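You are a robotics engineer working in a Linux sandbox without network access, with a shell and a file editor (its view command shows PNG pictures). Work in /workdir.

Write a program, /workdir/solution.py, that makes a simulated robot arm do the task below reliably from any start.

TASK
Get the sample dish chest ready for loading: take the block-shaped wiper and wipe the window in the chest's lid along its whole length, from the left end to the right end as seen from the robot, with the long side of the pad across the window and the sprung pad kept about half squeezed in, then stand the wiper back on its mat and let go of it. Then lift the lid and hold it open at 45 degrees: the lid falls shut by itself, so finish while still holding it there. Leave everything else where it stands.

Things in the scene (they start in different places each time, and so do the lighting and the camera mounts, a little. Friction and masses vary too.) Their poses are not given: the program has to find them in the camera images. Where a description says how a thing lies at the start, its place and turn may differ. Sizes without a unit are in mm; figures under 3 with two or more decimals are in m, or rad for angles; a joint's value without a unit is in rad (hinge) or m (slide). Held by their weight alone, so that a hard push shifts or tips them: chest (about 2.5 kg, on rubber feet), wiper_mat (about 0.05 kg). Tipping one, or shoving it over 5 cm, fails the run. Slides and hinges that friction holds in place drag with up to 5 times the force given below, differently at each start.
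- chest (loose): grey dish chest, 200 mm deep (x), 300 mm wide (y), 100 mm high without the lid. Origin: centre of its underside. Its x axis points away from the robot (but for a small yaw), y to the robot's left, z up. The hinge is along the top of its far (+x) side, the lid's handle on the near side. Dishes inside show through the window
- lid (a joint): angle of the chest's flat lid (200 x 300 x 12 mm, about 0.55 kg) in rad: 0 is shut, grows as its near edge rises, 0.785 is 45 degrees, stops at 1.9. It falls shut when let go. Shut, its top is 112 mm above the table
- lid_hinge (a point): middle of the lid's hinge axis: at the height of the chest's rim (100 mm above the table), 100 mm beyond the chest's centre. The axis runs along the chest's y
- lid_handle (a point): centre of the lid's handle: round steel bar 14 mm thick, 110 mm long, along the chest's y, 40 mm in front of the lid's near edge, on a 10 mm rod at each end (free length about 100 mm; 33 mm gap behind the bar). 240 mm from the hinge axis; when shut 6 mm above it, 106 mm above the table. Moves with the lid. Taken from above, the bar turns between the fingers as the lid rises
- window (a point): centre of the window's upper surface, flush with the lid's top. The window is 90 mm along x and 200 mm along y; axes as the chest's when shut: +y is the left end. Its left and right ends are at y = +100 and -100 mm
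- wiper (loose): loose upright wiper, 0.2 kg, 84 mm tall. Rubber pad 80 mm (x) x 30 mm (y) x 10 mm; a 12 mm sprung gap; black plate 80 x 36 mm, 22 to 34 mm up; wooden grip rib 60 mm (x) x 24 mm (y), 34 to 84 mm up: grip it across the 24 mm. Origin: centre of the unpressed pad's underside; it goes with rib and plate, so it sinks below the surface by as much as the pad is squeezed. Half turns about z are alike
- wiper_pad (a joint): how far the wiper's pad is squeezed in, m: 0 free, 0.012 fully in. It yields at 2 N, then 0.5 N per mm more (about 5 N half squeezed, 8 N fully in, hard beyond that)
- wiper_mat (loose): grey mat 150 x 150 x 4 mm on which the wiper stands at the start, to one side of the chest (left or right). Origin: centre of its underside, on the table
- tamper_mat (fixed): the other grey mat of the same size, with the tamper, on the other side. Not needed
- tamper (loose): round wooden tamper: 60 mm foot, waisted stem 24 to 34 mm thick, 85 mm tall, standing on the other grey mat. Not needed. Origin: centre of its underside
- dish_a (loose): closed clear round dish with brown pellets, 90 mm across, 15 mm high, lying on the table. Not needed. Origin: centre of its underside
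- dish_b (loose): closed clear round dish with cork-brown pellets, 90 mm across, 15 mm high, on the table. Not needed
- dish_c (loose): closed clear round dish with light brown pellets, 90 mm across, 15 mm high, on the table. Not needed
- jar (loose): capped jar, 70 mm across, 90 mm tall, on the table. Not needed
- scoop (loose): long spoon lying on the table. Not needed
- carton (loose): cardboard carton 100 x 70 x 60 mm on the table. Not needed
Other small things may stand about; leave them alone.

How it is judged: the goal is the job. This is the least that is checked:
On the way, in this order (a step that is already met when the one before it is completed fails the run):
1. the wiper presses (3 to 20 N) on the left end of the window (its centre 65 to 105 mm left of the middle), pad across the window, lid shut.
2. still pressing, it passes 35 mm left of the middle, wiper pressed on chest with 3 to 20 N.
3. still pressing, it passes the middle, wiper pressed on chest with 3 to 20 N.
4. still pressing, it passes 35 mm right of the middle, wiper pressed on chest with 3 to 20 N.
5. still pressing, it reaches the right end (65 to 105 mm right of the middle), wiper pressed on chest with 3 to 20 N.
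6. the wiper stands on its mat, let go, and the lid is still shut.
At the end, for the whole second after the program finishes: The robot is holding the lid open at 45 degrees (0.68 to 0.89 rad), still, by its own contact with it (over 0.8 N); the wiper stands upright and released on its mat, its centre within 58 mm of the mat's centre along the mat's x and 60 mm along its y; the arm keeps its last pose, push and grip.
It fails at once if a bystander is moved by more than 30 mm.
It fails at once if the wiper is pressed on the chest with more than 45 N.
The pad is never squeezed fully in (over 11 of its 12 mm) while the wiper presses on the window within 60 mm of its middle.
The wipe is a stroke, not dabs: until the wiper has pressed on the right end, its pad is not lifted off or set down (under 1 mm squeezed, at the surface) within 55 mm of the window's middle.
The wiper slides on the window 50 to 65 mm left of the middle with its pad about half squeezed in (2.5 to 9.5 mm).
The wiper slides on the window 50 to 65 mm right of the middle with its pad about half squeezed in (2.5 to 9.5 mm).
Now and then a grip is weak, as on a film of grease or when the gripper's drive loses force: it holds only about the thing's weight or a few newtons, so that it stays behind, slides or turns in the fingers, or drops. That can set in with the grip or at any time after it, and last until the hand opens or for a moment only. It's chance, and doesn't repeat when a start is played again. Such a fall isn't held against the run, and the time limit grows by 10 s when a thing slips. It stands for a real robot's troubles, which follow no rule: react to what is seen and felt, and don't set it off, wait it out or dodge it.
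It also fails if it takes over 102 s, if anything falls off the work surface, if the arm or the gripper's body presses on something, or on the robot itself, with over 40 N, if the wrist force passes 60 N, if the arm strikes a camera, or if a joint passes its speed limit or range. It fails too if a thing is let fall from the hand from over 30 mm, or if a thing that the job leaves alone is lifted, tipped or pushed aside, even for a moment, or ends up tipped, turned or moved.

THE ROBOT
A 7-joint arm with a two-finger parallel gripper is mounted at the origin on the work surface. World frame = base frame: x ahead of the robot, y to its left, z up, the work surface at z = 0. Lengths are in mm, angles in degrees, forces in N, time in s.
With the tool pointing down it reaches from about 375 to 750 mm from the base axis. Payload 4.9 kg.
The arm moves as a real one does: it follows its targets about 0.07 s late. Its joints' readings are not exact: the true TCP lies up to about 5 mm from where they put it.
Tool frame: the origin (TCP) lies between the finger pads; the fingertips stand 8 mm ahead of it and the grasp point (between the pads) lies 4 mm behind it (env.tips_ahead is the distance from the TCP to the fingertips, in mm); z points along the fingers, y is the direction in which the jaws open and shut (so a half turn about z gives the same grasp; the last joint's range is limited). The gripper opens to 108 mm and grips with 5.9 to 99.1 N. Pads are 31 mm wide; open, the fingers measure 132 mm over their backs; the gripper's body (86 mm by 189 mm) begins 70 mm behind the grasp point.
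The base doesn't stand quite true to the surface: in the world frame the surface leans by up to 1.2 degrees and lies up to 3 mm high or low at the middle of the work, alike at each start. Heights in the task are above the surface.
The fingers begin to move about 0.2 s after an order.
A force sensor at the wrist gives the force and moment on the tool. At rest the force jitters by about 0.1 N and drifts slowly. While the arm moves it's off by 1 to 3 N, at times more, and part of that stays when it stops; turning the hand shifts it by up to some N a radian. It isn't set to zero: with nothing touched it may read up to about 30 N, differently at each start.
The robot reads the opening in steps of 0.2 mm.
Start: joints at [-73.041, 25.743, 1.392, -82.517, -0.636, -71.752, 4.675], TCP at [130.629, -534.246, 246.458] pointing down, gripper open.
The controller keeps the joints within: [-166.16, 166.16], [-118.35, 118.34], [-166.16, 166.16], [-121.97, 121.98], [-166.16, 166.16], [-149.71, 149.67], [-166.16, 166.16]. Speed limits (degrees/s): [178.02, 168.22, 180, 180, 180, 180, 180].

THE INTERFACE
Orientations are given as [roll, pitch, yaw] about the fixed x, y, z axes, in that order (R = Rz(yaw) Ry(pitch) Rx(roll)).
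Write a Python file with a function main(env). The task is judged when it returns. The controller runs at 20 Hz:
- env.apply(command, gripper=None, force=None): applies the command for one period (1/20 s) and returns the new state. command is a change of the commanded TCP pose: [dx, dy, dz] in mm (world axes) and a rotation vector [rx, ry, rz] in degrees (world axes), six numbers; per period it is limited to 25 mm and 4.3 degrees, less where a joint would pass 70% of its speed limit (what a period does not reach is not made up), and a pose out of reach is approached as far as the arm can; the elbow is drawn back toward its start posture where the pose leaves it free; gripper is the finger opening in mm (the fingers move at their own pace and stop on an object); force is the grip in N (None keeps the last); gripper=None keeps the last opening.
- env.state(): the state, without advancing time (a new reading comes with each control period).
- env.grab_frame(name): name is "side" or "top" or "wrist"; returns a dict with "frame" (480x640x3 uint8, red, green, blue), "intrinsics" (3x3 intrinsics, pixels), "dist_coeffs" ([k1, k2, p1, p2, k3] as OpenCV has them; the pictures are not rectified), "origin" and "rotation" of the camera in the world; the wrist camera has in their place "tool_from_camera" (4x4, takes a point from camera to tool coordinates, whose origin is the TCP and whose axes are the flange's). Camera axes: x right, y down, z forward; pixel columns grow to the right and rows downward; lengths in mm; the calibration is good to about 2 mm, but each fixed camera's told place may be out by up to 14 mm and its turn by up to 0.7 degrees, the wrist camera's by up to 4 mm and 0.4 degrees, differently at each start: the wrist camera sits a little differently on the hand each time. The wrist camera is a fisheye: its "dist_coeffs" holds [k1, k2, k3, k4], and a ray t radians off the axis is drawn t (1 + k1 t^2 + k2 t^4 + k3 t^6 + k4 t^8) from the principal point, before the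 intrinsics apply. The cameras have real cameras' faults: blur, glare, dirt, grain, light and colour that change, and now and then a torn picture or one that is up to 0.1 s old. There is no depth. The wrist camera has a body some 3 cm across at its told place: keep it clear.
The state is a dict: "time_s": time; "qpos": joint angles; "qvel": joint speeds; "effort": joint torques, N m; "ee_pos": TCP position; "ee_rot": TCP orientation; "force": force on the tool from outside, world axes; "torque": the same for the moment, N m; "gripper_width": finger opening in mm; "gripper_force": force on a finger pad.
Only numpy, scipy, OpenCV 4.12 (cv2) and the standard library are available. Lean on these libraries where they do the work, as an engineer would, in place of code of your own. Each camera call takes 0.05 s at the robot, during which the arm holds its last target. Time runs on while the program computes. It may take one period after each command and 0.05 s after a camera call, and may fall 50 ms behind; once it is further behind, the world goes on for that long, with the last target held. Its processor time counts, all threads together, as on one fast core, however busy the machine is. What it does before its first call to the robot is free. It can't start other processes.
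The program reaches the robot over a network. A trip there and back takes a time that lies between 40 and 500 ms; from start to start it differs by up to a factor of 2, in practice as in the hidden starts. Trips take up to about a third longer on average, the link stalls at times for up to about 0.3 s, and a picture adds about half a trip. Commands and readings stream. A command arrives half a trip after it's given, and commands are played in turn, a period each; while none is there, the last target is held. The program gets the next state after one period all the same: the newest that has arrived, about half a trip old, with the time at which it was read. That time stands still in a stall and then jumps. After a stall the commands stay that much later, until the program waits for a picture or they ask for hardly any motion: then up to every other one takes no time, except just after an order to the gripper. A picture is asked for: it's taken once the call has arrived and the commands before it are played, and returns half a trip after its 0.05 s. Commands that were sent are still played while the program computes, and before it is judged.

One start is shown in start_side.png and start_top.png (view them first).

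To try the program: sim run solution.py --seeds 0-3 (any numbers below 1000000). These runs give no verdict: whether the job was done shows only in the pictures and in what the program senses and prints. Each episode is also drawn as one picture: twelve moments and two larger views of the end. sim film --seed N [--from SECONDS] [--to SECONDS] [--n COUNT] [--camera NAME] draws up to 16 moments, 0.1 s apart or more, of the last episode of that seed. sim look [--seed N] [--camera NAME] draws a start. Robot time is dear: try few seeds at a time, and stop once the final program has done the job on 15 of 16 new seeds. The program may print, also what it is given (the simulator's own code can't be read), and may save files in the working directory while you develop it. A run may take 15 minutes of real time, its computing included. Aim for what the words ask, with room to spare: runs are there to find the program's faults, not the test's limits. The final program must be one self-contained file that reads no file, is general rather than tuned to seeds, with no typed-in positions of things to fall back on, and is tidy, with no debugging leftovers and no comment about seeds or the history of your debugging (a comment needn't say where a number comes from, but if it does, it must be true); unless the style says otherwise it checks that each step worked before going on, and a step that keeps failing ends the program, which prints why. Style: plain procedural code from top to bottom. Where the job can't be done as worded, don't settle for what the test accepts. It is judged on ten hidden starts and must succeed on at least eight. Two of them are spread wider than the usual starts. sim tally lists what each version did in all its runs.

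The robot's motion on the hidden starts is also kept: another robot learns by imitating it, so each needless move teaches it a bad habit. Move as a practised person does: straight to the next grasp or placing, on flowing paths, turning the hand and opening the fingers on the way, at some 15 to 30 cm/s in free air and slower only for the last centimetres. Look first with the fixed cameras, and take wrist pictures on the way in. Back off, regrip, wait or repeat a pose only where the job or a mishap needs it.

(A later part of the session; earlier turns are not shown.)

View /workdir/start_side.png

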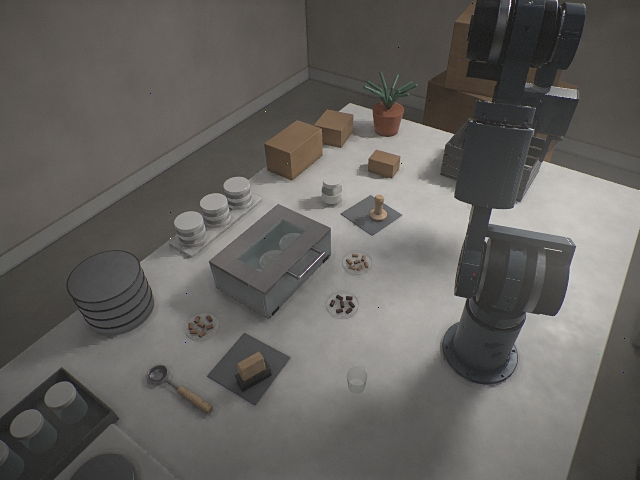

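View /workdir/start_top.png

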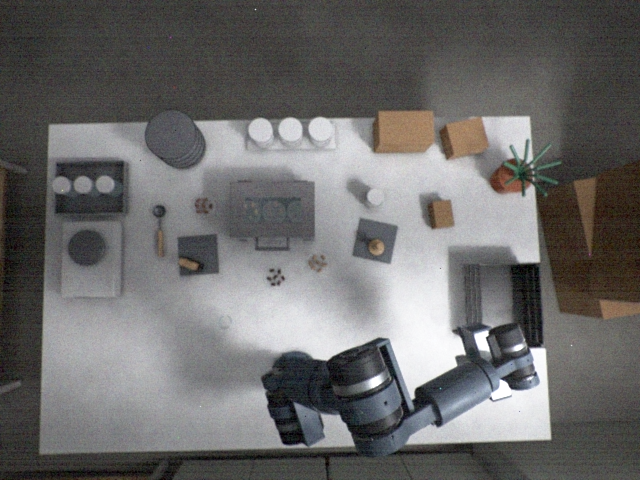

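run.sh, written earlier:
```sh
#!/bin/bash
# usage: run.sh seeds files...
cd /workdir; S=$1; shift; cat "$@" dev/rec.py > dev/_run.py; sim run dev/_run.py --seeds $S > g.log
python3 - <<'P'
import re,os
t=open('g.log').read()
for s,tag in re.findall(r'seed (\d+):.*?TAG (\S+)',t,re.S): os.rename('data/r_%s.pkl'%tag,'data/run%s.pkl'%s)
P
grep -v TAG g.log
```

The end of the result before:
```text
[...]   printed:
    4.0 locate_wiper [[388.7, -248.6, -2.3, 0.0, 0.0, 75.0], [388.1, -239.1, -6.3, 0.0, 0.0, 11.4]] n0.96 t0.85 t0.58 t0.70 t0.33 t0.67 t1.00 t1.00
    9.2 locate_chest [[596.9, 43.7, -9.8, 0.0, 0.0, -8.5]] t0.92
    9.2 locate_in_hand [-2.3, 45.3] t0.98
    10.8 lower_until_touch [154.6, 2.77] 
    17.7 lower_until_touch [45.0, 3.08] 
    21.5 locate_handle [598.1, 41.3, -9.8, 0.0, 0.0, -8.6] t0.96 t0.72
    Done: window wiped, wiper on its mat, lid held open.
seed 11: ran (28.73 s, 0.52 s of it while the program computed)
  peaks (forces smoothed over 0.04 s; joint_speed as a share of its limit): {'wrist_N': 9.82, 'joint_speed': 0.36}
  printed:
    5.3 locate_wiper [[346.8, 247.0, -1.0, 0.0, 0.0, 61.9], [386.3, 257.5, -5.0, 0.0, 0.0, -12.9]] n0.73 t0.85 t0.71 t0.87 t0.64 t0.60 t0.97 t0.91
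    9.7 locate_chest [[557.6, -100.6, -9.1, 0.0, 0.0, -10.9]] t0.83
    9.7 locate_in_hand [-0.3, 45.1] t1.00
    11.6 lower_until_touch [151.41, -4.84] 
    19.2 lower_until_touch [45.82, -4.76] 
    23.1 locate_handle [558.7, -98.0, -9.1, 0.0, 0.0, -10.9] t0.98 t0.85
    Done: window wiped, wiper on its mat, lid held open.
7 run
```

```bash
cd /workdir; python3 dev/plot.py 4,11; mv m.png m2.png; python3 dev/replay.py 0,4,7,11; python3 - <<'E'
import sys; sys.path.insert(0,'dev')
from plot import *
d,L=load(0); print([(l[3]['time_s'],l[3]['ee_pos'].round()) for l in L if l[0]=='f'])
E
```

View /workdir/m.png

View /workdir/m2.png

```text
[(0.175, array([ 131., -534.,  246.])), (0.4167, array([ 131., -534.,  246.])), (0.6667, array([ 131., -534.,  246.])), (3.475, array([ 357., -235.,  151.])), (8.1167, array([591., 138., 188.])), (8.5167, array([591., 140., 188.])), (8.9, array([591., 139., 188.])), (9.3167, array([591., 139., 188.]))]
Traceback (most recent call last):
  File "/workdir/dev/replay.py", line 28, in <module>
    e.l=W[1]; w,m=S.locate_wiper(arm,wiper,mat); print(seed,'wiper',desc(w),'mat',desc(m),draw()); chest=S.pose((m-mat)[:3,3])@chest
                  ~~~~~~~~~~~~~~^^^^^^^^^^^^^^^
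  File "/workdir/solution.py", line 467, in locate_wiper
    view = wrist_view(arm)
  File "/workdir/solution.py", line 421, in wrist_view
    dwell(arm, settle)
    ~~~~~^^^^^^^^^^^^^
  File "/workdir/solution.py", line 312, in dwell
    step(arm, arm["target"])
    ~~~~^^^^^^^^^^^^^^^^^^^^
  File "/workdir/solution.py", line 297, in step
    if opening in (None, arm["opening"]):
                         ~~~^^^^^^^^^^^
KeyError: 'opening'
```

```text
The path /workdir/m.png does not exist. Please provide a valid path.
```

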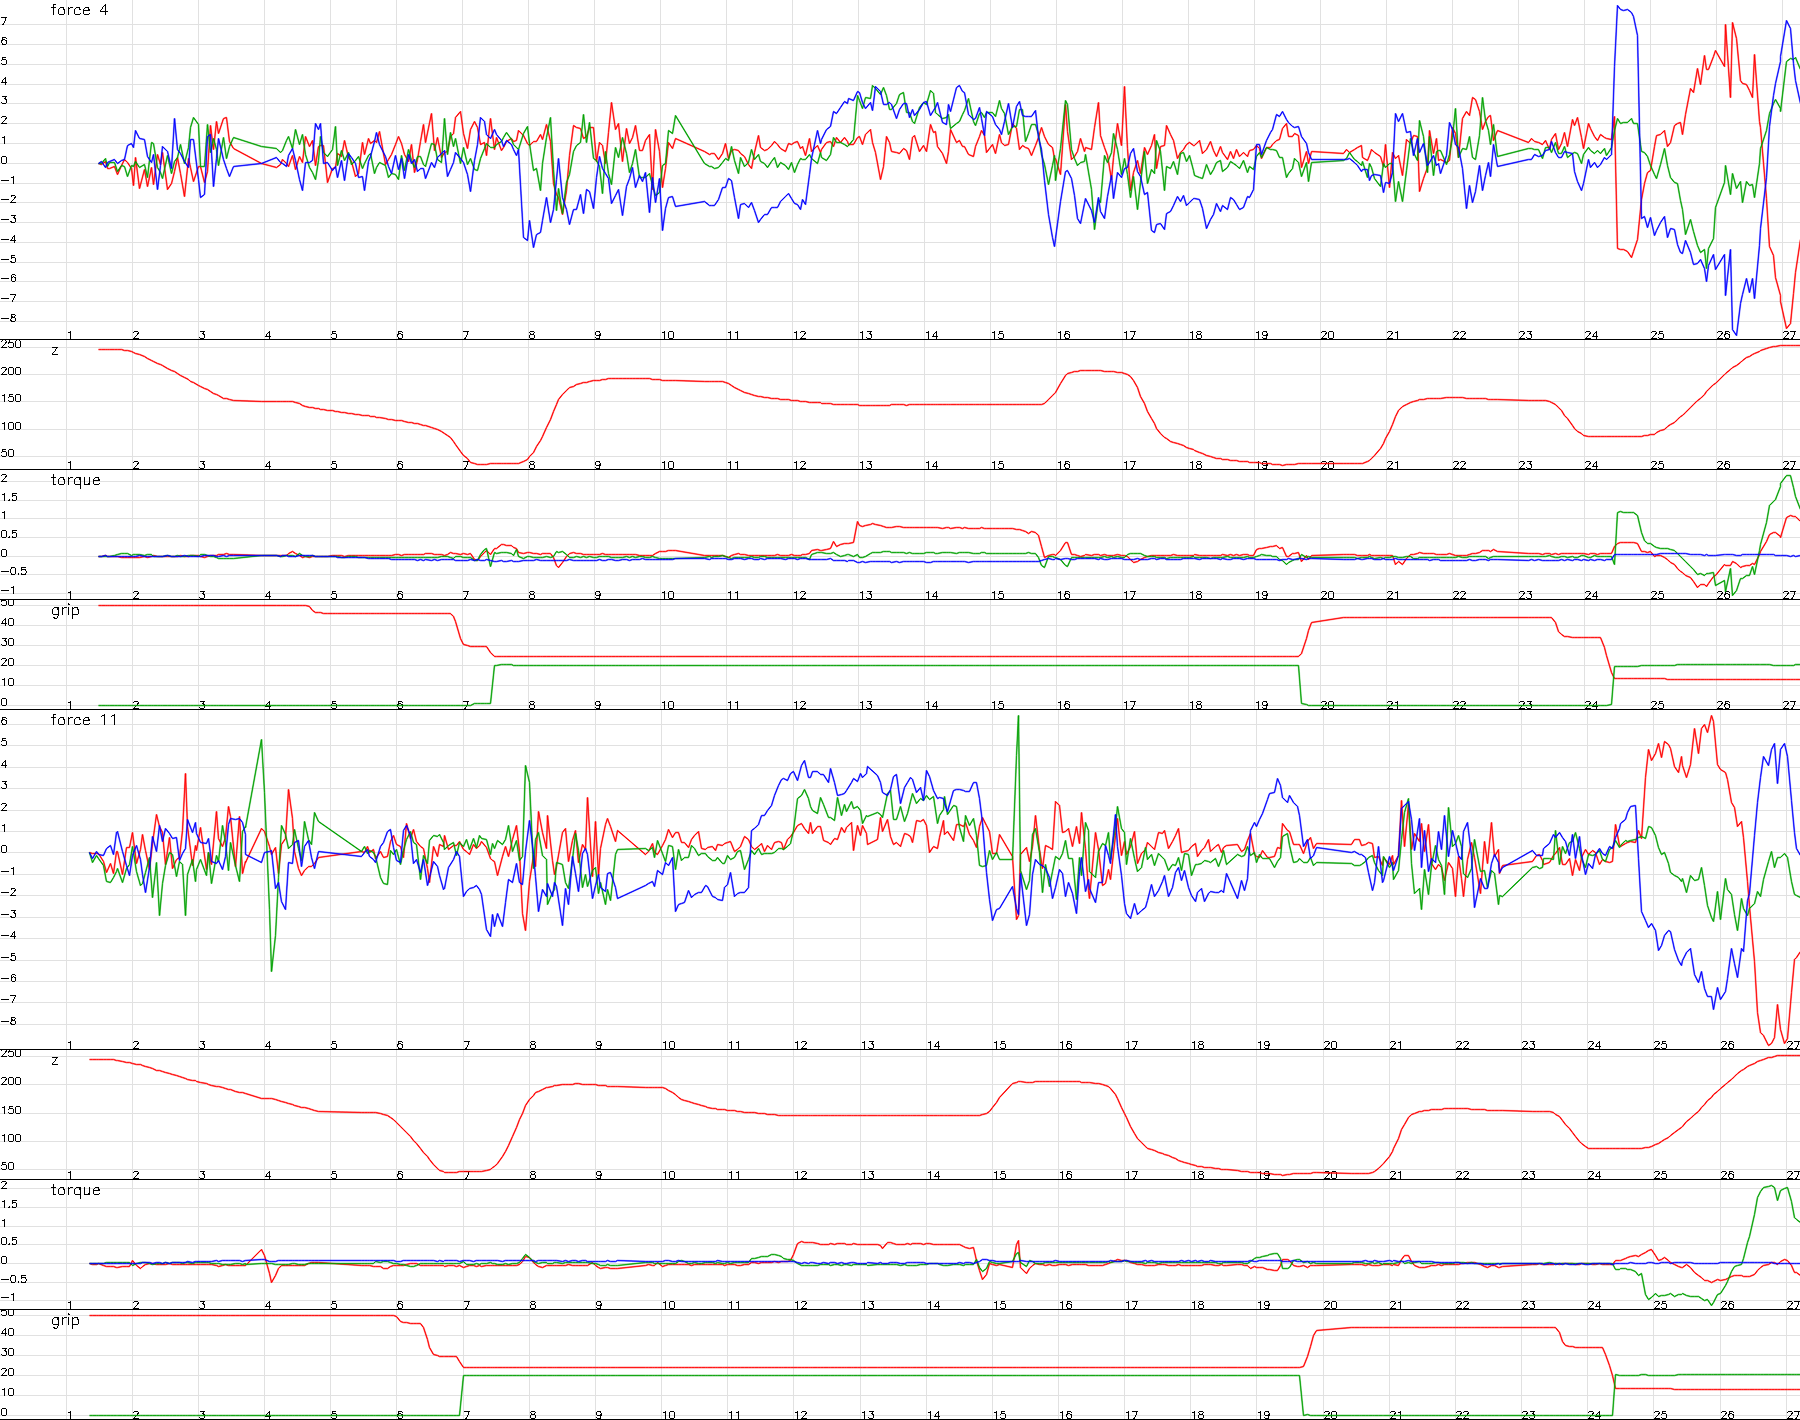

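```bash
cd /workdir; sed -i "s/'stale':0}/'stale':0,'opening':None}/; s/cv2.circle(im,np.int32(np.round(q\*1.25)),0/cv2.circle(im,np.int32(np.round(q*1.25)),1/" dev/replay.py; python3 dev/replay.py 0,4,7,11
```

View /workdir/m.png

```text
0 wiper [ 395.  -258.3   -8.9  -21.9] mat [ 387.8 -236.2  -12.9    7.3] 0.99 0.70
   the wrist camera does not show the shut chest 0.31
4 wiper [ 464.1 -388.7   -9.9   63.1] mat [ 440.1 -375.8  -13.9  -11.2] 0.99 0.84
  chest [620.4 -38.   -9.7 -10. ] [-0.4 45.2] 0.81 0.94
  chest2 [ 2.  -1.8  0.  -0.2] [484.6 -15.   96.3] 0.74
7 wiper [ 457.8 -403.8   -4.4  -67.9] mat [ 421.3 -427.9   -8.4   11. ] 1.00 1.00
  chest [588.9 -32.1 -10.1  -6.4] [-2.6 47.7] 0.85 0.99
  chest2 [ 1.6 -0.9  0.  -0.1] [451.5 -17.   95.9] 0.63
11 wiper [346.8 247.   -1.   61.9] mat [386.3 257.5  -5.  -12.9] 0.97 0.91
  chest [ 557.6 -100.6   -9.1  -10.9] [-0.3 45.1] 0.83 1.00
  chest2 [1.  2.6 0.  0. ] [421.2 -71.6  96.9] 0.85
```

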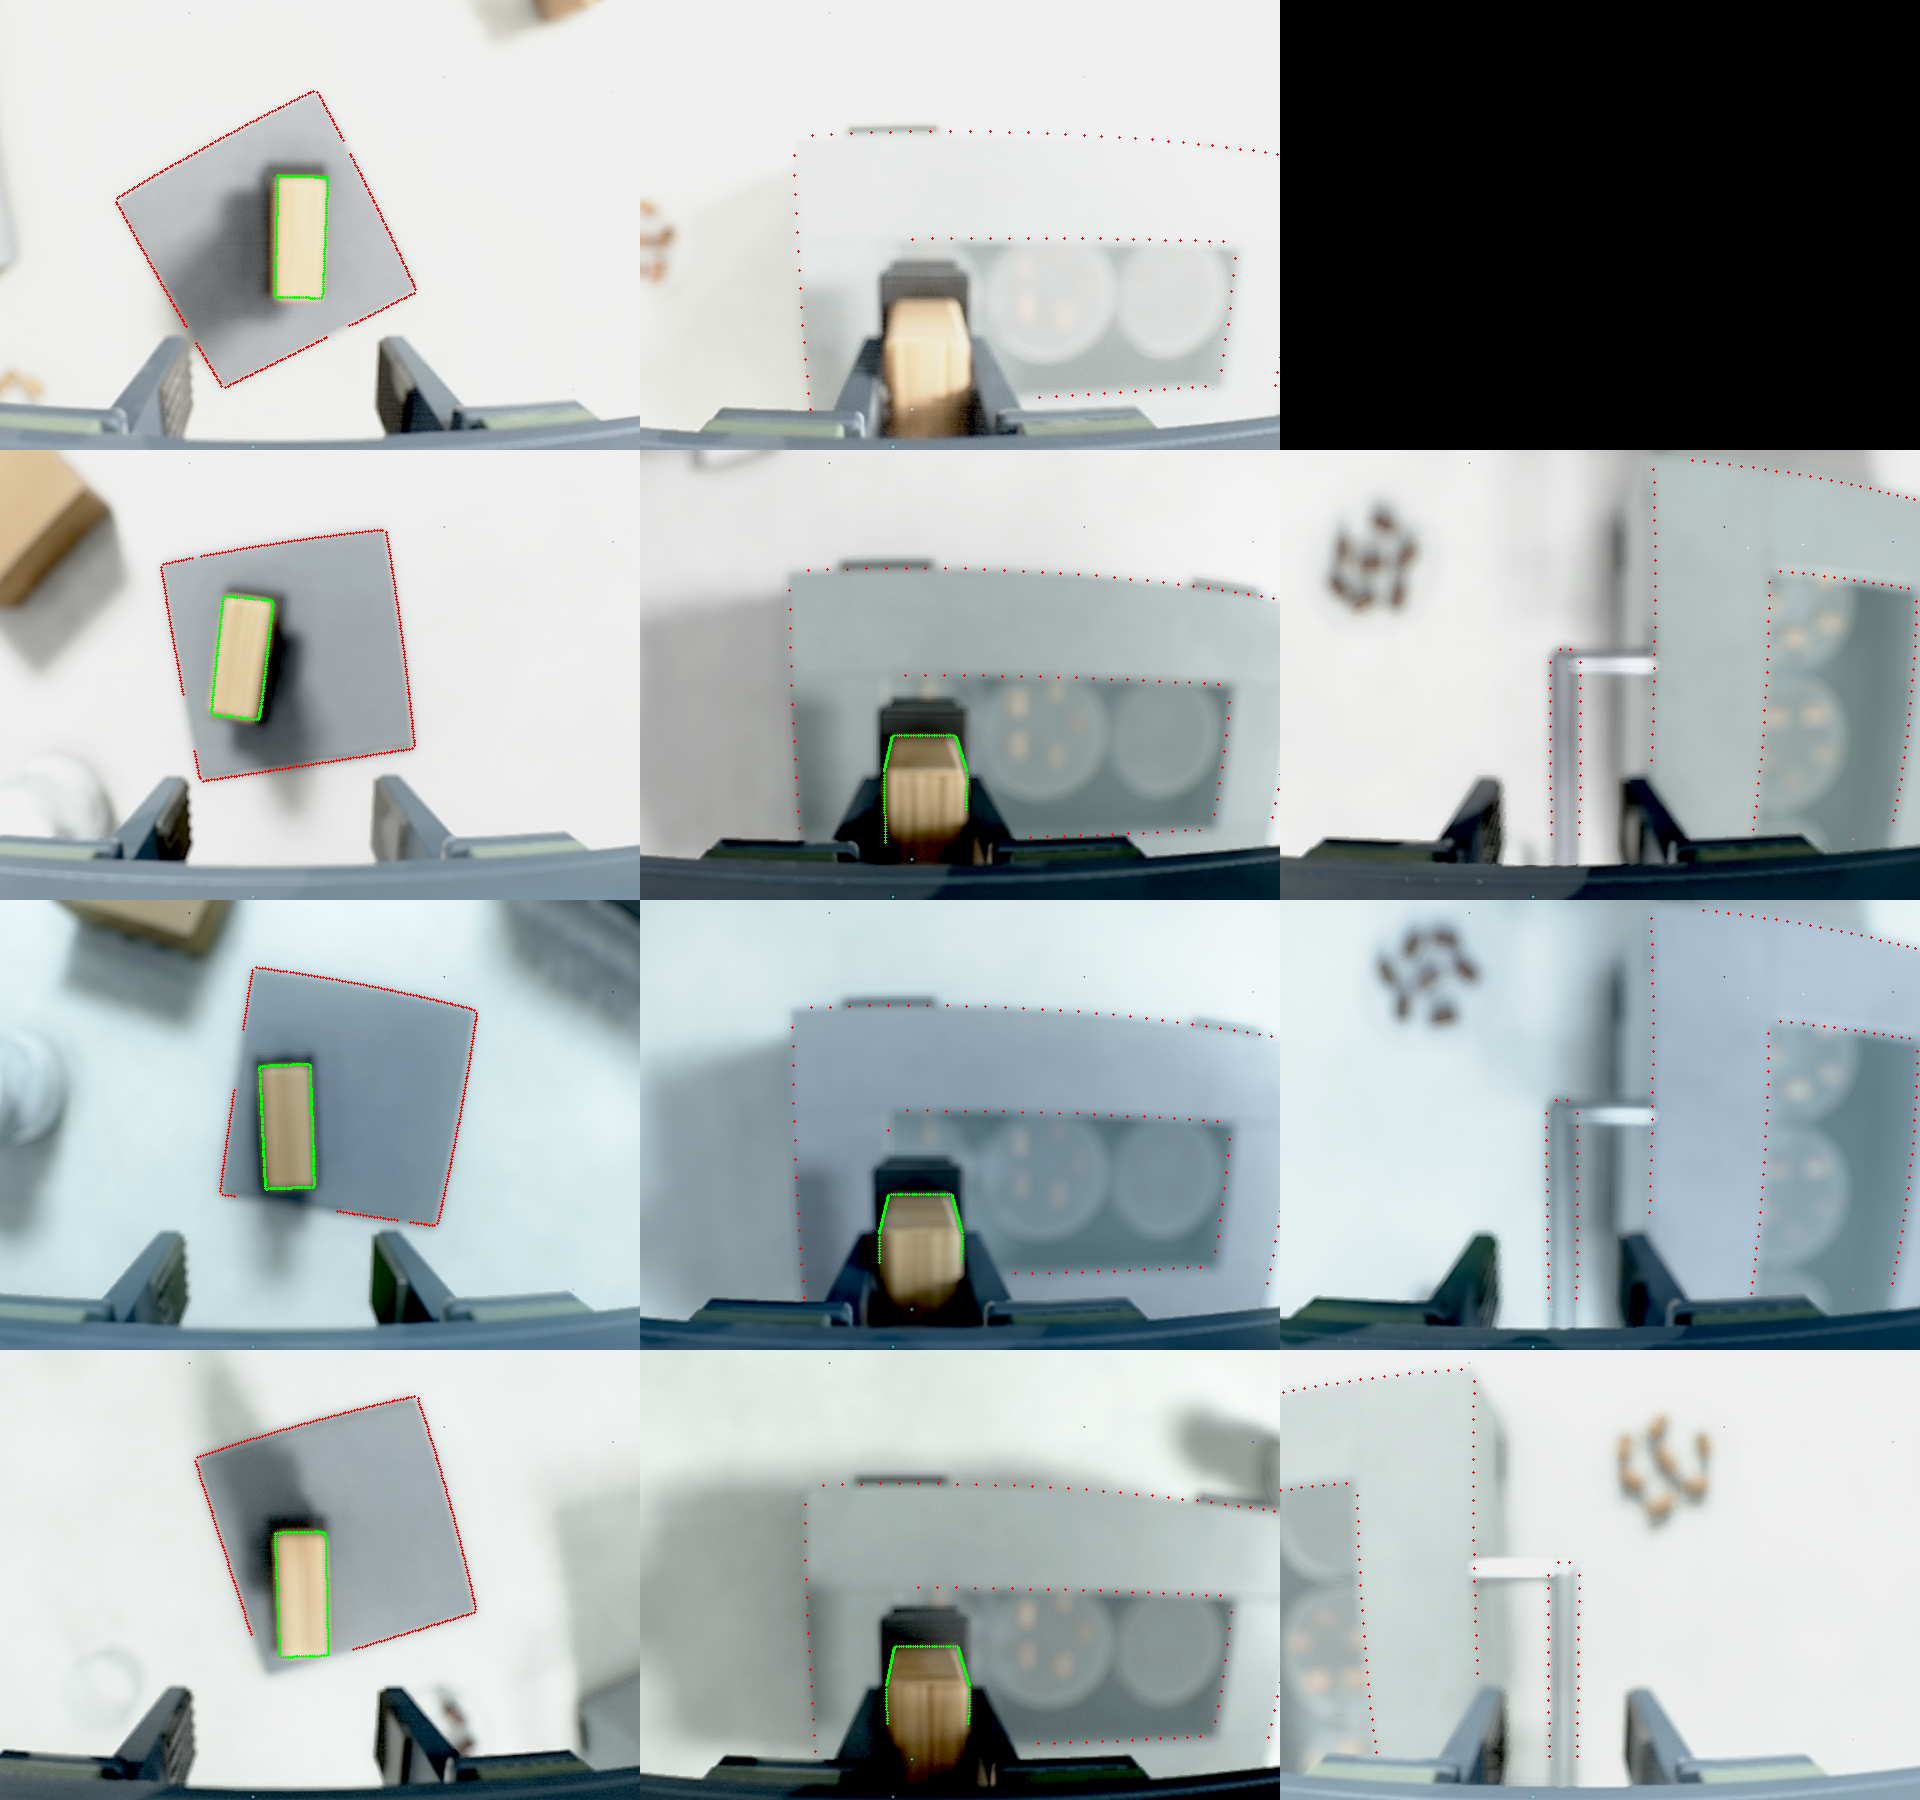

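```bash
cd /workdir; cat > dev/ed.py <<'E'
s=open('/workdir/solution.py').read()
def rep(a,b):
    global s
    assert s.count(a)==1,(s.count(a),a)
    s=s.replace(a,b)
def between(a,b,new):
    global s
    i=s.index(a); j=s.index(b,i); s=s[:i]+new+s[j:]
def save(): open('/workdir/solution.py','w').write(s)
E
PYTHONPATH=dev python3 - <<'E'
from ed import *
rep('''    return {"image": image, "smooth": cv2.GaussianBlur(np.sqrt(image + np.float32(0.1)), (0, 0), 1.2),
''','''    return {"image": image, "smooth": in_grains(cv2.GaussianBlur(np.sqrt(image + np.float32(0.1)), (0, 0), 1.2), 0.002),
''')
rep('def make_view','''def in_grains(image, least):
    """A picture scaled so that an edge that stands out clearly from its grain has a slope of 1 or more."""
    grain = np.median(np.linalg.norm(np.diff(image[20:300:4], axis=1), axis=2))
    return image / np.float32(least + 2.5 * grain)


def make_view''')
rep('smooth=np.dstack([wood_map(view)] * 3)','smooth=in_grains(np.dstack([wood_map(view)] * 3), 0.01)')
rep('np.minimum(contrast, 0.1)','np.minimum(contrast, 5)')
rep('choice] / 0.015 - 0.25, 0, 1)','choice] - 0.4, 0, 1)')
rep('''            guesses = [pose(mat[:3, 3]''','''            _, mat = fit_edges(top, mat, box_edges(MAT), [], [10, 10, 0, 0, 0, 5], [3])
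            guesses = [pose(mat[:3, 3]''')
between('def grasp_yaw','def travel','''def grasp_yaw(arm, scene, wrist_range):
    """Of the two hand turns that grip the rib, the one with less turning from here to the wiper to the window."""
    wiper = scene["wiper"]
    yaws = [yaw for yaw in yaw_of(wiper) + np.array([-180, 0, 180]) if abs(yaw - bearing_of(wiper)) < wrist_range]
    return min(yaws, key=lambda yaw: 1.1 * abs(yaw - yaw_of(arm["target"])) + abs(yaw - yaw_of(scene["chest"])))


''')
rep('grasp_yaw(arm, rough, yaw_of(scene["chest"]))','grasp_yaw(arm, scene, 110)')
rep('grasp_yaw(arm, scene["wiper"], yaw_of(scene["chest"]))','grasp_yaw(arm, scene, 140)')
save()
t=open('dev/replay.py').read().replace("e.l=W[2]; chest,v","e.l=W[2]; c0=chest; chest,v").replace("print('  chest',desc(chest),","print('  chest',desc(chest),'prior err',desc(c0)-desc(chest),").replace("e.l=W[-1]","e.l=[l for l in W if abs(l[3]['ee_pos'][2]-155)<15 and abs(l[3]['gripper_width']-42)<4][0]")
open('dev/replay.py','w').write(t)
E
python3 dev/replay.py 0,1,2,3,4,5,6,7,8,9,10,11
cat > dev/t5.py <<'E'
import sys,pickle; sys.path.insert(0,'/workdir')
import solution as S, numpy as np
fe=S.fit_edges; sh=[]
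def fit(*a): r=fe(*a); sh.append(round(float(r[0]),2)); return r
S.fit_edges=fit; S.TRIES=1
for i in range(24):
    d=pickle.load(open('data/start%d.pkl'%i,'rb'))
    class E: grab_frame=staticmethod(lambda n:d[n])
    sh.clear(); m=S.find_camera_mount({'env':E}); c=S.survey({'env':E}); print(i,sh,m[:3,3].round(1),c[0][:2,3].round(),c[2][:2,3].round())
E
python3 dev/t5.py
```

```text
0 wiper [ 395.1 -258.2   -9.   -21.9] mat [ 387.7 -236.2  -13.     7.3] 0.99 0.70
  chest [569.4  55.1 -10.9 -11.7] prior err [ 2.2  0.6 -2.1  0. ] [-0.8 42.9] 0.69 0.98
   list index out of range 0.69 0.98
1 wiper [ 415.6 -490.5   -5.8    2.5] mat [ 399.1 -457.8   -9.8   -3.3] 0.93 1.00
  chest [572.8 -35.8 -10.6   9.8] prior err [-0.7 -5.3  0.8  0.5] [-0.3 47.9] 0.81 0.99
  chest2 [ 2.  -0.7  0.   0.2] [436.8 -60.7  95.4] 0.57
2 wiper [ 426.8 -231.    -4.4   59.1] mat [ 425.5 -242.    -8.4  -15.7] 0.90 0.99
  chest [599.7  64.5  -9.   -9.6] prior err [ 1.9  2.   0.6 -0.1] [ 0.2 46.1] 0.97 1.00
  chest2 [1.3 1.3 0.  0.1] [463.  89.  97.] 0.70
3 wiper [ 440.8 -339.2   -3.7   75.2] mat [ 435.5 -361.1   -7.7  -12. ] 0.98 0.95
  chest [573.8 -44.6  -8.3   1.7] prior err [-1.8  2.3  0.6  0.4] [-2.5 44.3] 0.72 0.97
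  chest2 [0.  0.2 0.  0.1] [433.9 -48.6  97.7] 0.88
4 wiper [ 464.  -388.7  -10.4   63.1] mat [ 440.3 -375.8  -14.4  -11.4] 0.99 0.86
  chest [620.3 -38.4  -9.6 -10. ] prior err [ 0.9 -2.2 -4.8  0.6] [-0.4 45.2] 0.76 0.94
  chest2 [ 2.  -3.   0.  -0.2] [484.6 -16.4  96.4] 0.80
5 wiper [441.1 301.9   0.4  10. ] mat [420.3 277.1  -3.6 -15.9] 1.00 0.96
  chest [638.2 -20.2  -7.9  -5.1] prior err [-1.   1.7  4.3 -0.1] [-5.4 52.4] 0.89 0.99
  chest2 [0.3 1.8 0.  0.1] [499.   -6.2  98.1] 0.66
6 wiper [430.2 432.3   4.6  12.6] mat [418.2 412.1   0.6  -5.2] 0.98 1.00
  chest [564.   41.4  -6.5  -2.8] prior err [ 5.1  3.2  7.1 -0. ] [-3.5 52.3] 0.72 0.90
  chest2 [ 1.7 -2.9  0.  -0.2] [425.8  45.7  99.5] 0.76
7 wiper [ 457.8 -403.7   -4.5  -67.9] mat [ 421.3 -427.8   -8.5   11. ] 1.00 1.00
  chest [588.9 -32.9  -8.4  -6.3] prior err [-6.6  1.8 -0.1  0.5] [-2.6 47.7] 0.85 0.99
  chest2 [ 2.2 -1.2  0.  -0.2] [452.  -18.2  97.6] 0.77
8 wiper [440.3 266.7   2.7  42.3] mat [460.6 282.8  -1.3  -4.8] 0.95 0.92
  chest [601.6  12.3  -9.8   6.1] prior err [ 0.4 -2.7  8.5 -0.1] [-0.1 46.7] 0.90 1.00
  chest2 [0.8 1.1 0.  0.3] [463.2  -2.4  96.2] 0.99
9 wiper [380.9 415.4   5.2 -79.8] mat [396.6 408.7   1.2  14.2] 0.98 0.86
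  chest [579.6  22.5  -8.8   5.9] prior err [-3.  -2.8 10.1 -0.1] [-3.2 49.9] 0.83 0.98
  chest2 [-0.1 -0.5  0.   0.2] [440.4   7.1  97.2] 0.66
10 wiper [ 388.7 -248.6   -2.2   75. ] mat [ 388.  -239.2   -6.2   11.4] 1.00 1.00
  chest [597.   43.6 -10.   -8.5] prior err [-1.  -2.7  3.8 -0.3] [-2.3 45.5] 0.93 0.97
  chest2 [ 1.4 -2.4  0.  -0. ] [460.  62.  96.] 0.81
11 wiper [347.2 247.8  -1.3  62.4] mat [386.2 257.7  -5.3 -13.1] 0.97 0.94
  chest [ 557.5 -100.6   -9.6  -11. ] prior err [3.1 1.2 4.3 0.1] [-0.3 45.1] 0.83 1.00
  chest2 [1.3 2.6 0.  0.1] [421.3 -71.7  96.4] 0.86
0 [1.0, 0.98, 1.0, 1.0] [  75.1   -2.  -179.1] [579.  59.] [ 400. -249.]
1 [0.99, 0.94, 1.0, 1.0] [  74.1    1.8 -180.8] [565. -13.] [ 407. -463.]
2 [1.0, 0.94, 1.0, 1.0] [  75.5   -1.3 -181.3] [615.  71.] [ 439. -224.]
3 [1.0, 0.98, 1.0, 1.0] [  72.4   -0.9 -179.6] [575. -53.] [ 442. -341.]
4 [1.0, 0.9, 1.0, 1.0] [  71.7   -0.8 -183.5] [610. -34.] [ 450. -373.]
5 [1.0, 0.96, 1.0, 1.0] [  69.8   -1.7 -182.4] [637. -18.] [442. 302.]
6 [1.0, 0.99, 1.0, 1.0] [  72.9   -1.9 -178.6] [561.  38.] [421. 426.]
7 [1.0, 0.91, 1.0, 1.0] [  72.8    0.2 -180.3] [590. -31.] [ 463. -400.]
8 [1.0, 0.9, 1.0, 1.0] [  73.6    0.5 -180.3] [605.   5.] [441. 263.]
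9 [1.0, 0.94, 1.0, 1.0] [  72.5   -2.5 -180.1] [592.  28.] [395. 423.]
10 [1.0, 1.0, 1.0, 1.0] [  74.8    1.7 -182.7] [596.  48.] [ 386. -238.]
11 [1.0, 0.94, 1.0, 1.0] [  75.7   -2.1 -182. ] [541. -99.] [328. 247.]
12 [1.0, 0.95, 1.0, 1.0] [  71.4   -0.3 -178.8] [621. -10.] [ 479. -395.]
13 [1.0, 0.9, 1.0, 1.0] [  72.7   -2.9 -179.5] [629.   3.] [ 469. -404.]
14 [1.0, 0.93, 1.0, 1.0] [  74.3   -1.6 -180.5] [556.  86.] [362. 440.]
15 [1.0, 0.97, 1.0, 1.0] [  72.3    2.9 -178.8] [601. 137.] [405. 429.]
16 [1.0, 0.86, 1.0, 1.0] [ 7.480e+01 -1.000e-01 -1.791e+02] [584.  14.] [ 396. -300.]
17 [1.0, 0.86, 1.0, 1.0] [ 7.040e+01 -1.000e-01 -1.786e+02] [599. -92.] [411. 287.]
18 [1.0, 0.95, 1.0, 1.0] [  75.    -1.2 -179.2] [584. -22.] [438. 290.]
19 [1.0, 0.93, 1.0, 1.0] [  73.5    1.4 -181. ] [562. 186.] [415. 461.]
20 [1.0, 0.94, 1.0, 0.99] [  72.5   -0.9 -179.8] [ 561. -130.] [386. 189.]
21 [1.0, 0.91, 0.99, 1.0] [  71.4   -1.  -180.3] [618. 119.] [427. 487.]
22 [1.0, 0.96, 1.0, 1.0] [  74.    -1.4 -182.4] [613.  36.] [465. 422.]
23 [1.0, 0.87, 1.0, 1.0] [  73.9   -1.2 -177.4] [607. -86.] [ 439. -414.]
```

```bash
cd /workdir; cp solution.py dev/keep.py; sed -i 's/np.sqrt(image + np.float32(0.1)), (0, 0), 1.2), 0.002/image, (0, 0), 1.2), 0.004/' solution.py; python3 dev/replay.py 0,1,2,3,4,5,6,7,8,9,10,11 | grep -v chest2; cp dev/keep.py solution.py; python3 dev/plot.py 7,9
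```

View /workdir/m.png

```text
0 wiper [ 395.1 -258.2   -7.9  -21.8] mat [ 387.8 -236.2  -11.9    7.3] 0.99 0.70
  chest [569.5  55.1 -10.7 -11.7] prior err [ 2.2  0.6 -1.2  0. ] [-0.8 42.7] 0.68 0.97
   list index out of range 0.68 0.97
1 wiper [ 416.5 -489.9    0.2    3.1] mat [ 399.8 -457.4   -3.8   -3.4] 0.92 0.89
  chest [572.6 -36.1  -8.3   9.8] prior err [ 0.3 -4.7  4.6  0.4] [-0.3 47.3] 0.70 0.99
2 wiper [ 427.3 -230.3   -1.2   59.2] mat [ 425.7 -241.9   -5.2  -15.5] 0.95 0.98
  chest [599.7  64.4  -8.1  -9.6] prior err [ 2.   1.9  2.9 -0.1] [ 0.2 45.3] 0.95 1.00
3 wiper [ 440.8 -339.5   -2.2   75.2] mat [ 435.5 -361.2   -6.2  -11.9] 0.94 0.93
  chest [573.9 -44.7  -7.4   1.7] prior err [-1.8  2.2  1.1  0.3] [-2.6 43.9] 0.80 0.97
4 wiper [ 464.  -388.9   -8.2   63.1] mat [ 440.1 -375.8  -12.2  -11.3] 0.95 0.88
  chest [620.5 -38.3  -8.6 -10. ] prior err [ 0.7 -2.3 -3.5  0.5] [-0.4 44.6] 0.91 0.94
5 wiper [441.4 301.9   3.1  10. ] mat [420.7 276.9  -0.9 -15.8] 1.00 0.90
  chest [638.1 -20.2  -7.   -5. ] prior err [-0.6  1.4  6.1 -0.1] [-5.4 51.9] 0.89 0.99
6 wiper [430.5 432.4   7.   12.6] mat [418.3 412.3   3.   -5.1] 0.99 0.98
  chest [564.   47.7   0.9  -2.7] prior err [ 5.6 -2.9  2.2 -0.1] [-3.5 51.9] 0.62 0.91
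7 wiper [ 457.8 -403.8   -2.8  -67.8] mat [ 421.5 -427.8   -6.8   11. ] 1.00 1.00
  chest [589.1 -33.   -7.5  -6.3] prior err [-6.7  1.7  0.7  0.5] [-2.6 47.5] 0.83 0.98
8 wiper [440.5 266.8   5.5  42.3] mat [460.9 282.3   1.5  -4.7] 0.96 1.00
  chest [601.7  12.4  -9.1   6.2] prior err [ 1.2 -3.4 10.6 -0.2] [-0.2 46.5] 0.89 0.99
9 wiper [380.9 415.4   7.4 -79.7] mat [396.8 408.9   3.4  14.3] 0.97 0.93
  chest [579.4  22.5  -8.2   5.7] prior err [-2.6 -2.6 11.6  0. ] [-3.2 49.5] 0.84 0.97
10 wiper [ 388.7 -248.7    0.1   74.9] mat [ 387.8 -239.4   -3.9   11.4] 1.00 1.00
  chest [597.   43.5  -8.9  -8.4] prior err [-1.  -3.   5.  -0.3] [-2.4 45. ] 0.85 0.99
11 wiper [347.2 247.9   0.8  62.6] mat [386.1 257.7  -3.2 -13. ] 0.98 0.94
  chest [ 557.5 -100.5   -8.4  -11. ] prior err [3.2 1.1 5.2 0.3] [-0.4 44.6] 0.82 0.99
```

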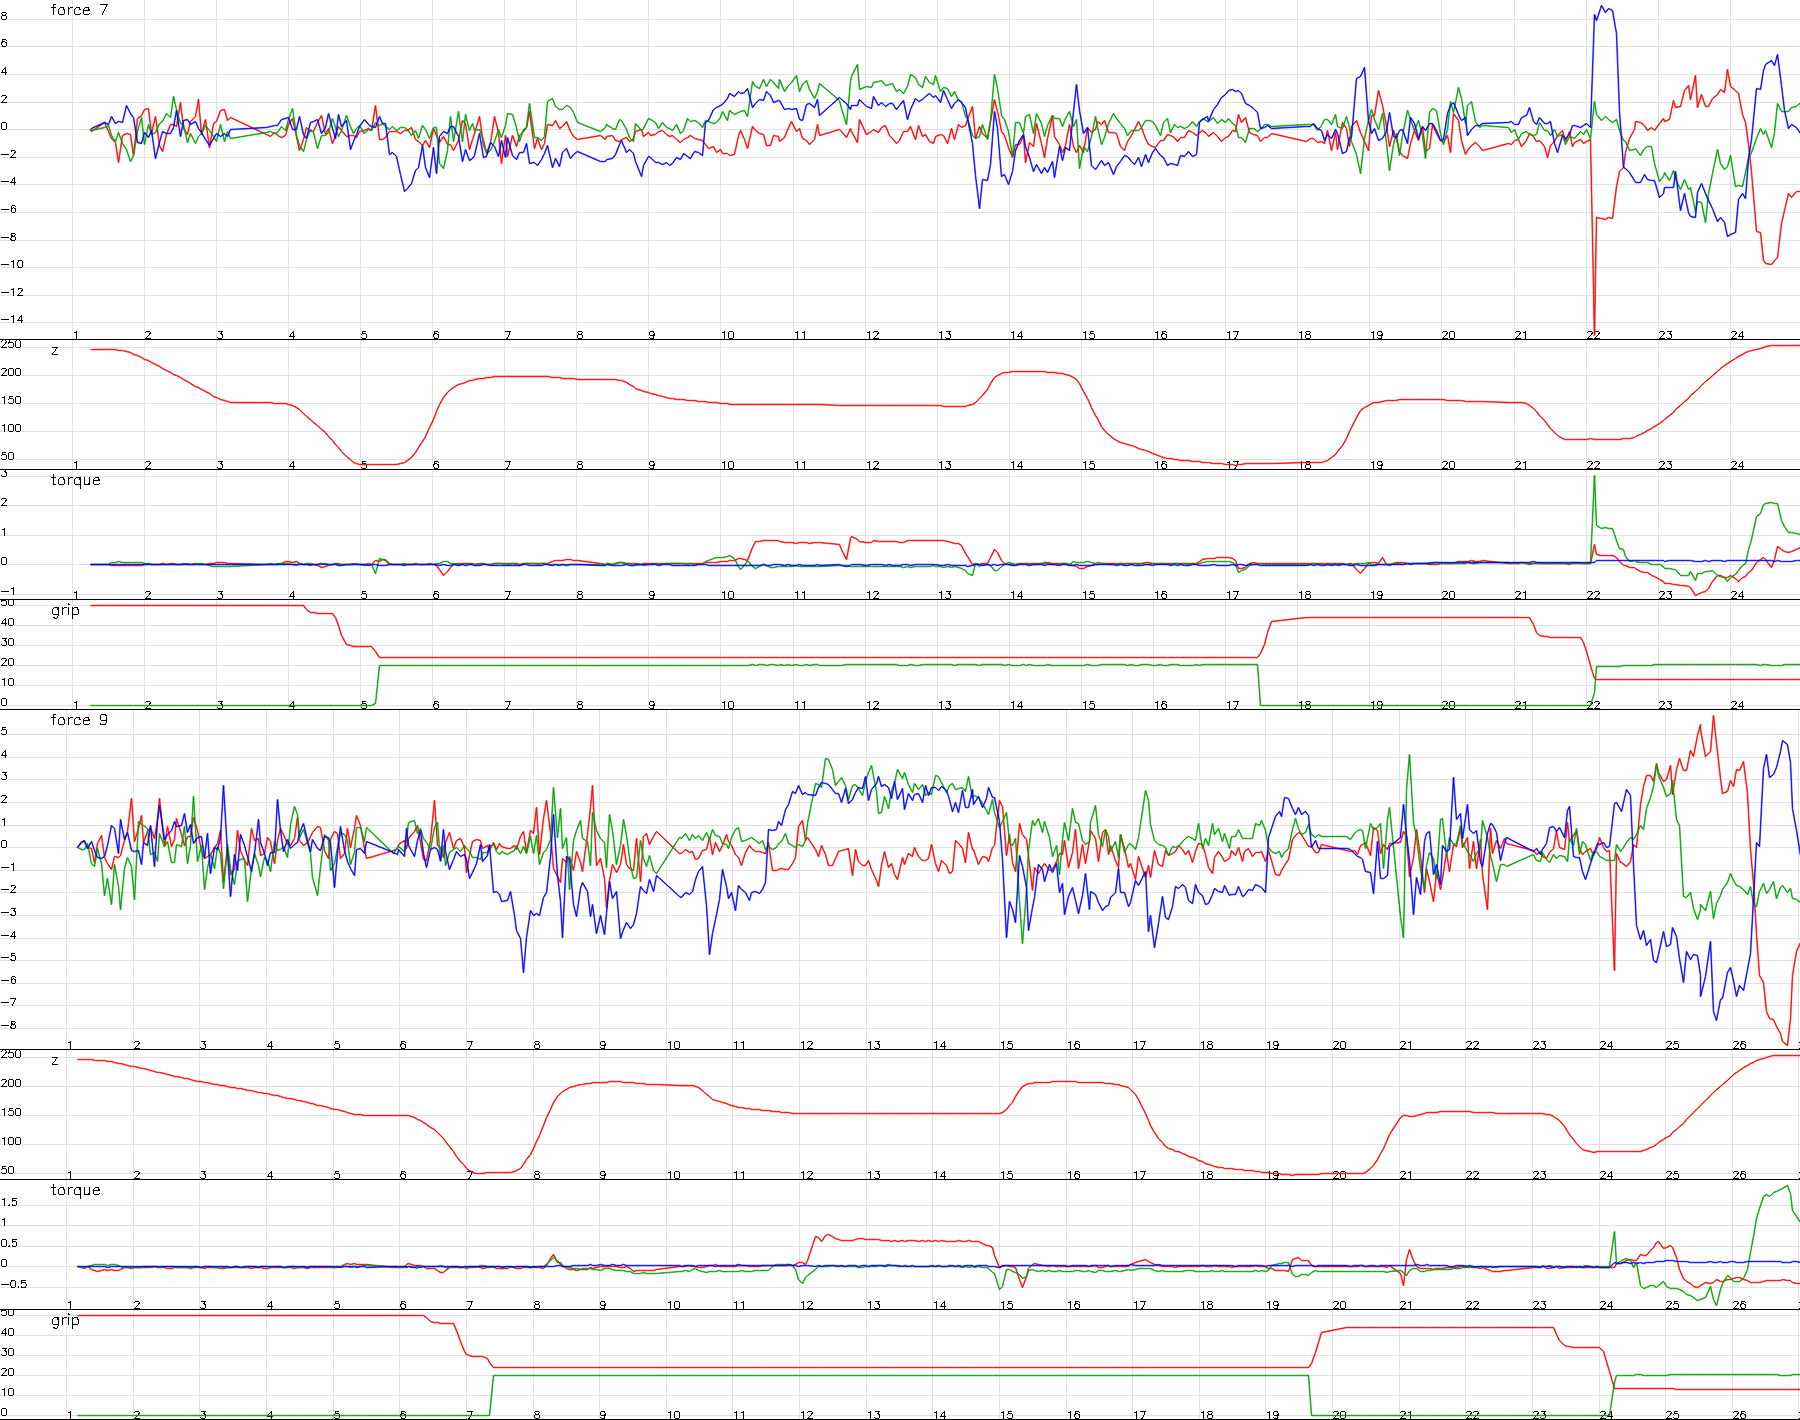

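```bash
cd /workdir; PYTHONPATH=dev python3 - <<'E'
from ed import *
rep('SQUEEZE = 6.0','SQUEEZE = 6.5')
rep('beyond(excess, 0.7)','beyond(excess, 0.6)')
rep('''    proper = scene["chest"][2, 3] + LID_TOP + GRIP_HEIGHT
''','''    proper = max(scene["chest"][2, 3], scene["mat"][2, 3]) + LID_TOP + GRIP_HEIGHT
''')
rep('(RIB_LENGTH, 23) if abs(wiper[2, 1]) > 0.7 else (RIB_WIDTH, 46)','(RIB_LENGTH, 26) if abs(wiper[2, 1]) > 0.7 else (RIB_WIDTH, 48)')
save()
E
cat > dev/fault.py <<'E'

_FAULTS={'373.247':('wipe_window',1,'stay on mat'),'392.092':('wipe_window',20,'early carry'),'387.874':('wipe_window',28,'mid carry'),
 '369.726':('put_wiper_back',1,'stay on lid'),'362.947':('put_wiper_back',26,'carry back'),'391.280':('swing_lid',16,'lid'),'380.756':('put_wiper_back',18,'over lid'),
 '395.441':('put_wiper_back',44,'late back'),'390.507':('wipe_window',22,''),'389.484':('wipe_window',30,''),'356.994':('put_wiper_back',36,''),'379.514':('wipe_window',24,'')}
_F={'n':None,'plan':None}
def _arm_fault(n):
    f=globals()[n]
    def g(*a,**k):
        if _F['plan'] and _F['plan'][0]==n and _F['n'] is None: _F['n']=0
        return f(*a,**k)
    globals()[n]=g
for _n in('wipe_window','put_wiper_back','swing_lid'): _arm_fault(_n)
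_main2=main
def main(env):
    class Fa:
        def state(s): return env.state()
        def grab_frame(s,n):
            f=env.grab_frame(n)
            if n=='top': _F['plan']=_FAULTS.get('%.3f'%f['origin'][0])
            return f
        def apply(s,c,gripper=None,force=None):
            if _F['n'] is not None:
                _F['n']+=1; k=_F['n']-_F['plan'][1]
                if k==0: gripper=30; print('FAULT',_F['plan'],env.state()['time_s'])
                if k==(9 if _F['plan'][1]==1 else 4): gripper=0
            return env.apply(c,gripper=gripper,force=force)
    _main2(Fa())
E
dev/run.sh 12-18 solution.py dev/trace.py dev/fault.py
```

```text
seed 12: ran (32.63 s, 1.11 s of it while the program computed)
  peaks (forces smoothed over 0.04 s; joint_speed as a share of its limit): {'wrist_N': 10.61, 'joint_speed': 0.39}
  printed:
    3.8 locate_wiper [[477.4, -413.4, -3.0, 0.0, 0.0, 55.6], [481.5, -411.2, -7.0, 0.0, 0.0, -13.6]] t1.00 t0.93 t0.74 t0.77 t0.28 t0.74 t1.00 t1.00
    FAULT ('wipe_window', 1, 'stay on mat') 5.625
    6.8 wipe_window False 
    8.8 search_for_wiper [476.6, -411.3, -3.0, 0.0, 0.0, 55.0] t0.65 t0.58 t0.78 t1.00 t0.64 t0.25 t0.69 t0.73
    14.4 locate_chest [[618.9, -21.4, -7.8, 0.0, 0.0, -7.9]] t0.96
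    14.4 locate_in_hand [-1.7, 47.7] t0.96
    16.3 lower_until_touch [155.04, -3.44] 
    23.2 lower_until_touch [44.07, -3.54] 
    27.0 locate_handle [619.7, -20.8, -7.8, 0.0, 0.0, -7.8] t0.98 t0.74
    Done: window wiped, wiper on its mat, lid held open.
seed 13: ran (33.9 s, 0.88 s of it while the program computed)
  peaks (forces smoothed over 0.04 s; joint_speed as a share of its limit): {'wrist_N': 10.78, 'joint_speed': 0.28}
  printed:
    3.8 locate_wiper [[452.4, -415.6, -1.4, 0.0, 0.0, 21.6], [442.9, -383.6, -5.4, 0.0, 0.0, -17.5]] t1.00 t0.87 t0.60 t0.70 t0.55 t0.67 t1.00 t0.91
    FAULT ('wipe_window', 20, 'early carry') 6.3667
    7.3 wipe_window False 
    9.8 search_for_wiper [509.6, -253.6, -5.4, 0.0, 0.0, 11.6] t0.83 t0.90 t0.68 t0.33 t0.73 t0.92
    14.7 locate_chest [[616.0, -9.0, -8.2, 0.0, 0.0, -5.8]] t0.89
    14.7 locate_in_hand [-0.8, 48.7] t0.96
    16.8 lower_until_touch [155.38, 1.28] 
    24.2 lower_until_touch [45.11, 1.22] 
    28.3 locate_handle [616.7, -7.3, -8.2, 0.0, 0.0, -5.9] t0.79 t0.65
    Done: window wiped, wiper on its mat, lid held open.
seed 14: ran (48.33 s, 1.18 s of it while the program computed)
  peaks (forces smoothed over 0.04 s; joint_speed as a share of its limit): {'wrist_N': 12.29, 'joint_speed': 0.58}
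  printed:
    5.9 locate_wiper [[371.3, 427.0, 0.8, 0.0, 0.0, 21.7], [375.1, 436.9, -3.2, 0.0, 0.0, 7.0]] t1.00 t0.86 t0.81 t0.97 t0.91 t0.74 t0.97 t0.94
    FAULT ('wipe_window', 28, 'mid carry') 8.9
    9.8 wipe_window False 
    11.9 search_for_wiper [500.9, 239.5, -14.4, 70.2, -3.5, -172.0] t0.67 t0.45 t0.82 t0.94 t0.64 t0.46
    24.2 lower_until_touch [168.8, -3.13] 
    24.2 stand_wiper_up None 
    26.6 search_for_wiper [550.9, 153.1, 108.8, 0.0, 0.0, 8.3] t0.88 t0.95 t0.73 t0.33 t0.76 t0.82
    30.3 locate_chest [[559.7, 72.9, -7.6, 0.0, 0.0, 7.9]] t0.90
    30.3 locate_in_hand [-0.4, 57.3] t0.98
    32.3 lower_until_touch [166.37, -3.14] 
    39.0 lower_until_touch [59.79, -3.14] 
    42.7 locate_handle [559.8, 74.3, -7.6, 0.0, 0.0, 7.9] t0.98 t0.78
    Done: window wiped, wiper on its mat, lid held open.
seed 15: ran (34.43 s, 0.88 s of it while the program computed)
  peaks (forces smoothed over 0.04 s; joint_speed as a share of its limit): {'wrist_N': 9.0, 'joint_speed': 0.53}
  printed:
    5.7 locate_wiper [[409.3, 417.6, -1.5, 0.0, 0.0, 35.3], [416.0, 412.6, -5.5, 0.0, 0.0, -5.5]] t1.00 t0.85 t0.82 t0.98 t0.91 t0.69 t1.00 t0.97
    10.2 locate_chest [[596.8, 128.2, -8.2, 0.0, 0.0, -10.7]] t0.88
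    10.2 locate_in_hand [-2.0, 49.3] t0.99
    12.7 lower_until_touch [151.61, 0.69] 
    FAULT ('put_wiper_back', 1, 'stay on lid') 15.5167
    16.7 put_wiper_back False 
    19.0 search_for_wiper [582.3, 40.5, 103.8, 0.0, 0.0, 170.2] t0.79 t0.76 t0.64 t0.43 t0.62 t0.67
    25.4 lower_until_touch [44.71, 0.38] 
    28.9 locate_handle [598.7, 127.8, -8.2, 0.0, 0.0, -10.7] t0.96 t0.65
    Done: window wiped, wiper on its mat, lid held open.
seed 16: ran (26.43 s, 0.78 s of it while the program computed)
  peaks (forces smoothed over 0.04 s; joint_speed as a share of its limit): {'wrist_N': 11.03, 'joint_speed': 0.42}
  printed:
    3.8 locate_wiper [[405.0, -290.9, -2.3, 0.0, 0.0, 56.7], [385.7, -295.2, -6.3, 0.0, 0.0, 11.9]] t1.00 t0.96 t0.86 t0.79 t0.54 t0.81 t1.00 t0.99
    8.7 locate_chest [[593.4, 24.3, -8.0, 0.0, 0.0, -3.9]] t0.91
    8.7 locate_in_hand [-1.9, 46.7] t0.97
    10.6 lower_until_touch [154.61, 1.45] 
    FAULT ('put_wiper_back', 26, 'carry back') 14.675
    15.5 lower_until_touch [None, None] 
    15.5 put_wiper_back False 
    17.9 search_for_wiper [383.8, -291.2, -2.3, 0.0, 0.0, 174.0] t0.73 t0.97 t0.63 t0.35 t0.69 t0.89
    20.8 locate_handle [594.8, 25.3, -8.0, 0.0, 0.0, -3.9] t0.74
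    Done: window wiped, wiper on its mat, lid held open.
seed 17: ran (29.38 s, 0.56 s of it while the program computed)
  peaks (forces smoothed over 0.04 s; joint_speed as a share of its limit): {'wrist_N': 21.78, 'joint_speed': 0.48}
  printed:
    5.6 locate_wiper [[426.9, 273.0, 0.7, 0.0, 0.0, -59.9], [403.7, 283.3, -3.3, 0.0, 0.0, 3.5]] t1.00 t0.82 t0.77 t0.95 t0.85 t0.81 t0.99 t0.97
    10.2 locate_chest [[615.7, -105.6, -9.9, 0.0, 0.0, -3.2]] t0.90
    10.2 locate_in_hand [-1.8, 45.7] t0.98
    12.4 lower_until_touch [153.47, -4.08] 
    19.9 lower_until_touch [47.46, -4.21] 
    23.8 locate_handle [618.0, -103.5, -9.9, 0.0, 0.0, -3.1] t1.00 t0.81
    FAULT ('swing_lid', 16, 'lid') 25.8417
    Done: window wiped, wiper on its mat, lid held open.
seed 18: ran (47.7 s, 1.03 s of it while the program computed)
  peaks (forces smoothed over 0.04 s; joint_speed as a share of its limit): {'wrist_N': 11.63, 'joint_speed': 0.57}
  printed:
    5.8 locate_wiper [[433.5, 284.1, 1.1, 0.0, 0.0, -77.5], [442.8, 282.1, -2.9, 0.0, 0.0, 2.2]] t1.00 t0.82 t0.77 t0.92 t0.84 t0.73 t1.00 t0.85
    10.3 locate_chest [[580.7, -34.2, -4.4, 0.0, 0.0, -9.6]] t0.80
    10.3 locate_in_hand [0.6, 47.0] t0.99
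    12.6 lower_until_touch [154.29, -1.14] 
    FAULT ('put_wiper_back', 18, 'over lid') 16.275
    17.3 put_wiper_back False 
    19.6 search_for_wiper [504.7, 0.4, 122.1, 93.7, -2.8, -4.1] t0.44 t0.37 t0.64 t0.56 t0.43 t0.17
    29.6 lower_until_touch [168.78, -1.5] 
    29.6 stand_wiper_up None 
    31.9 search_for_wiper [592.8, 46.1, 107.6, 0.0, 0.0, 170.0] t0.82 t0.98 t0.75 t0.42 t0.69 t0.90
    38.3 lower_until_touch [48.61, -1.33] 
    42.0 locate_handle [580.8, -33.7, -4.4, 0.0, 0.0, -9.5] t0.92 t0.60
    Done: window wiped, wiper on its mat, lid held open.
seed 12 drawn, picture: /workdir/pics/film_46_12.png
seed 13 drawn, picture: /workdir/pics/film_46_13.png
seed 14 drawn, picture: /workdir/pics/film_46_14.png
seed 15 drawn, picture: /workdir/pics/film_46_15.png
seed 16 drawn, picture: /workdir/pics/film_46_16.png
seed 17 drawn, picture: /workdir/pics/film_46_17.png
seed 18 drawn, picture: /workdir/pics/film_46_18.png
7 run
```

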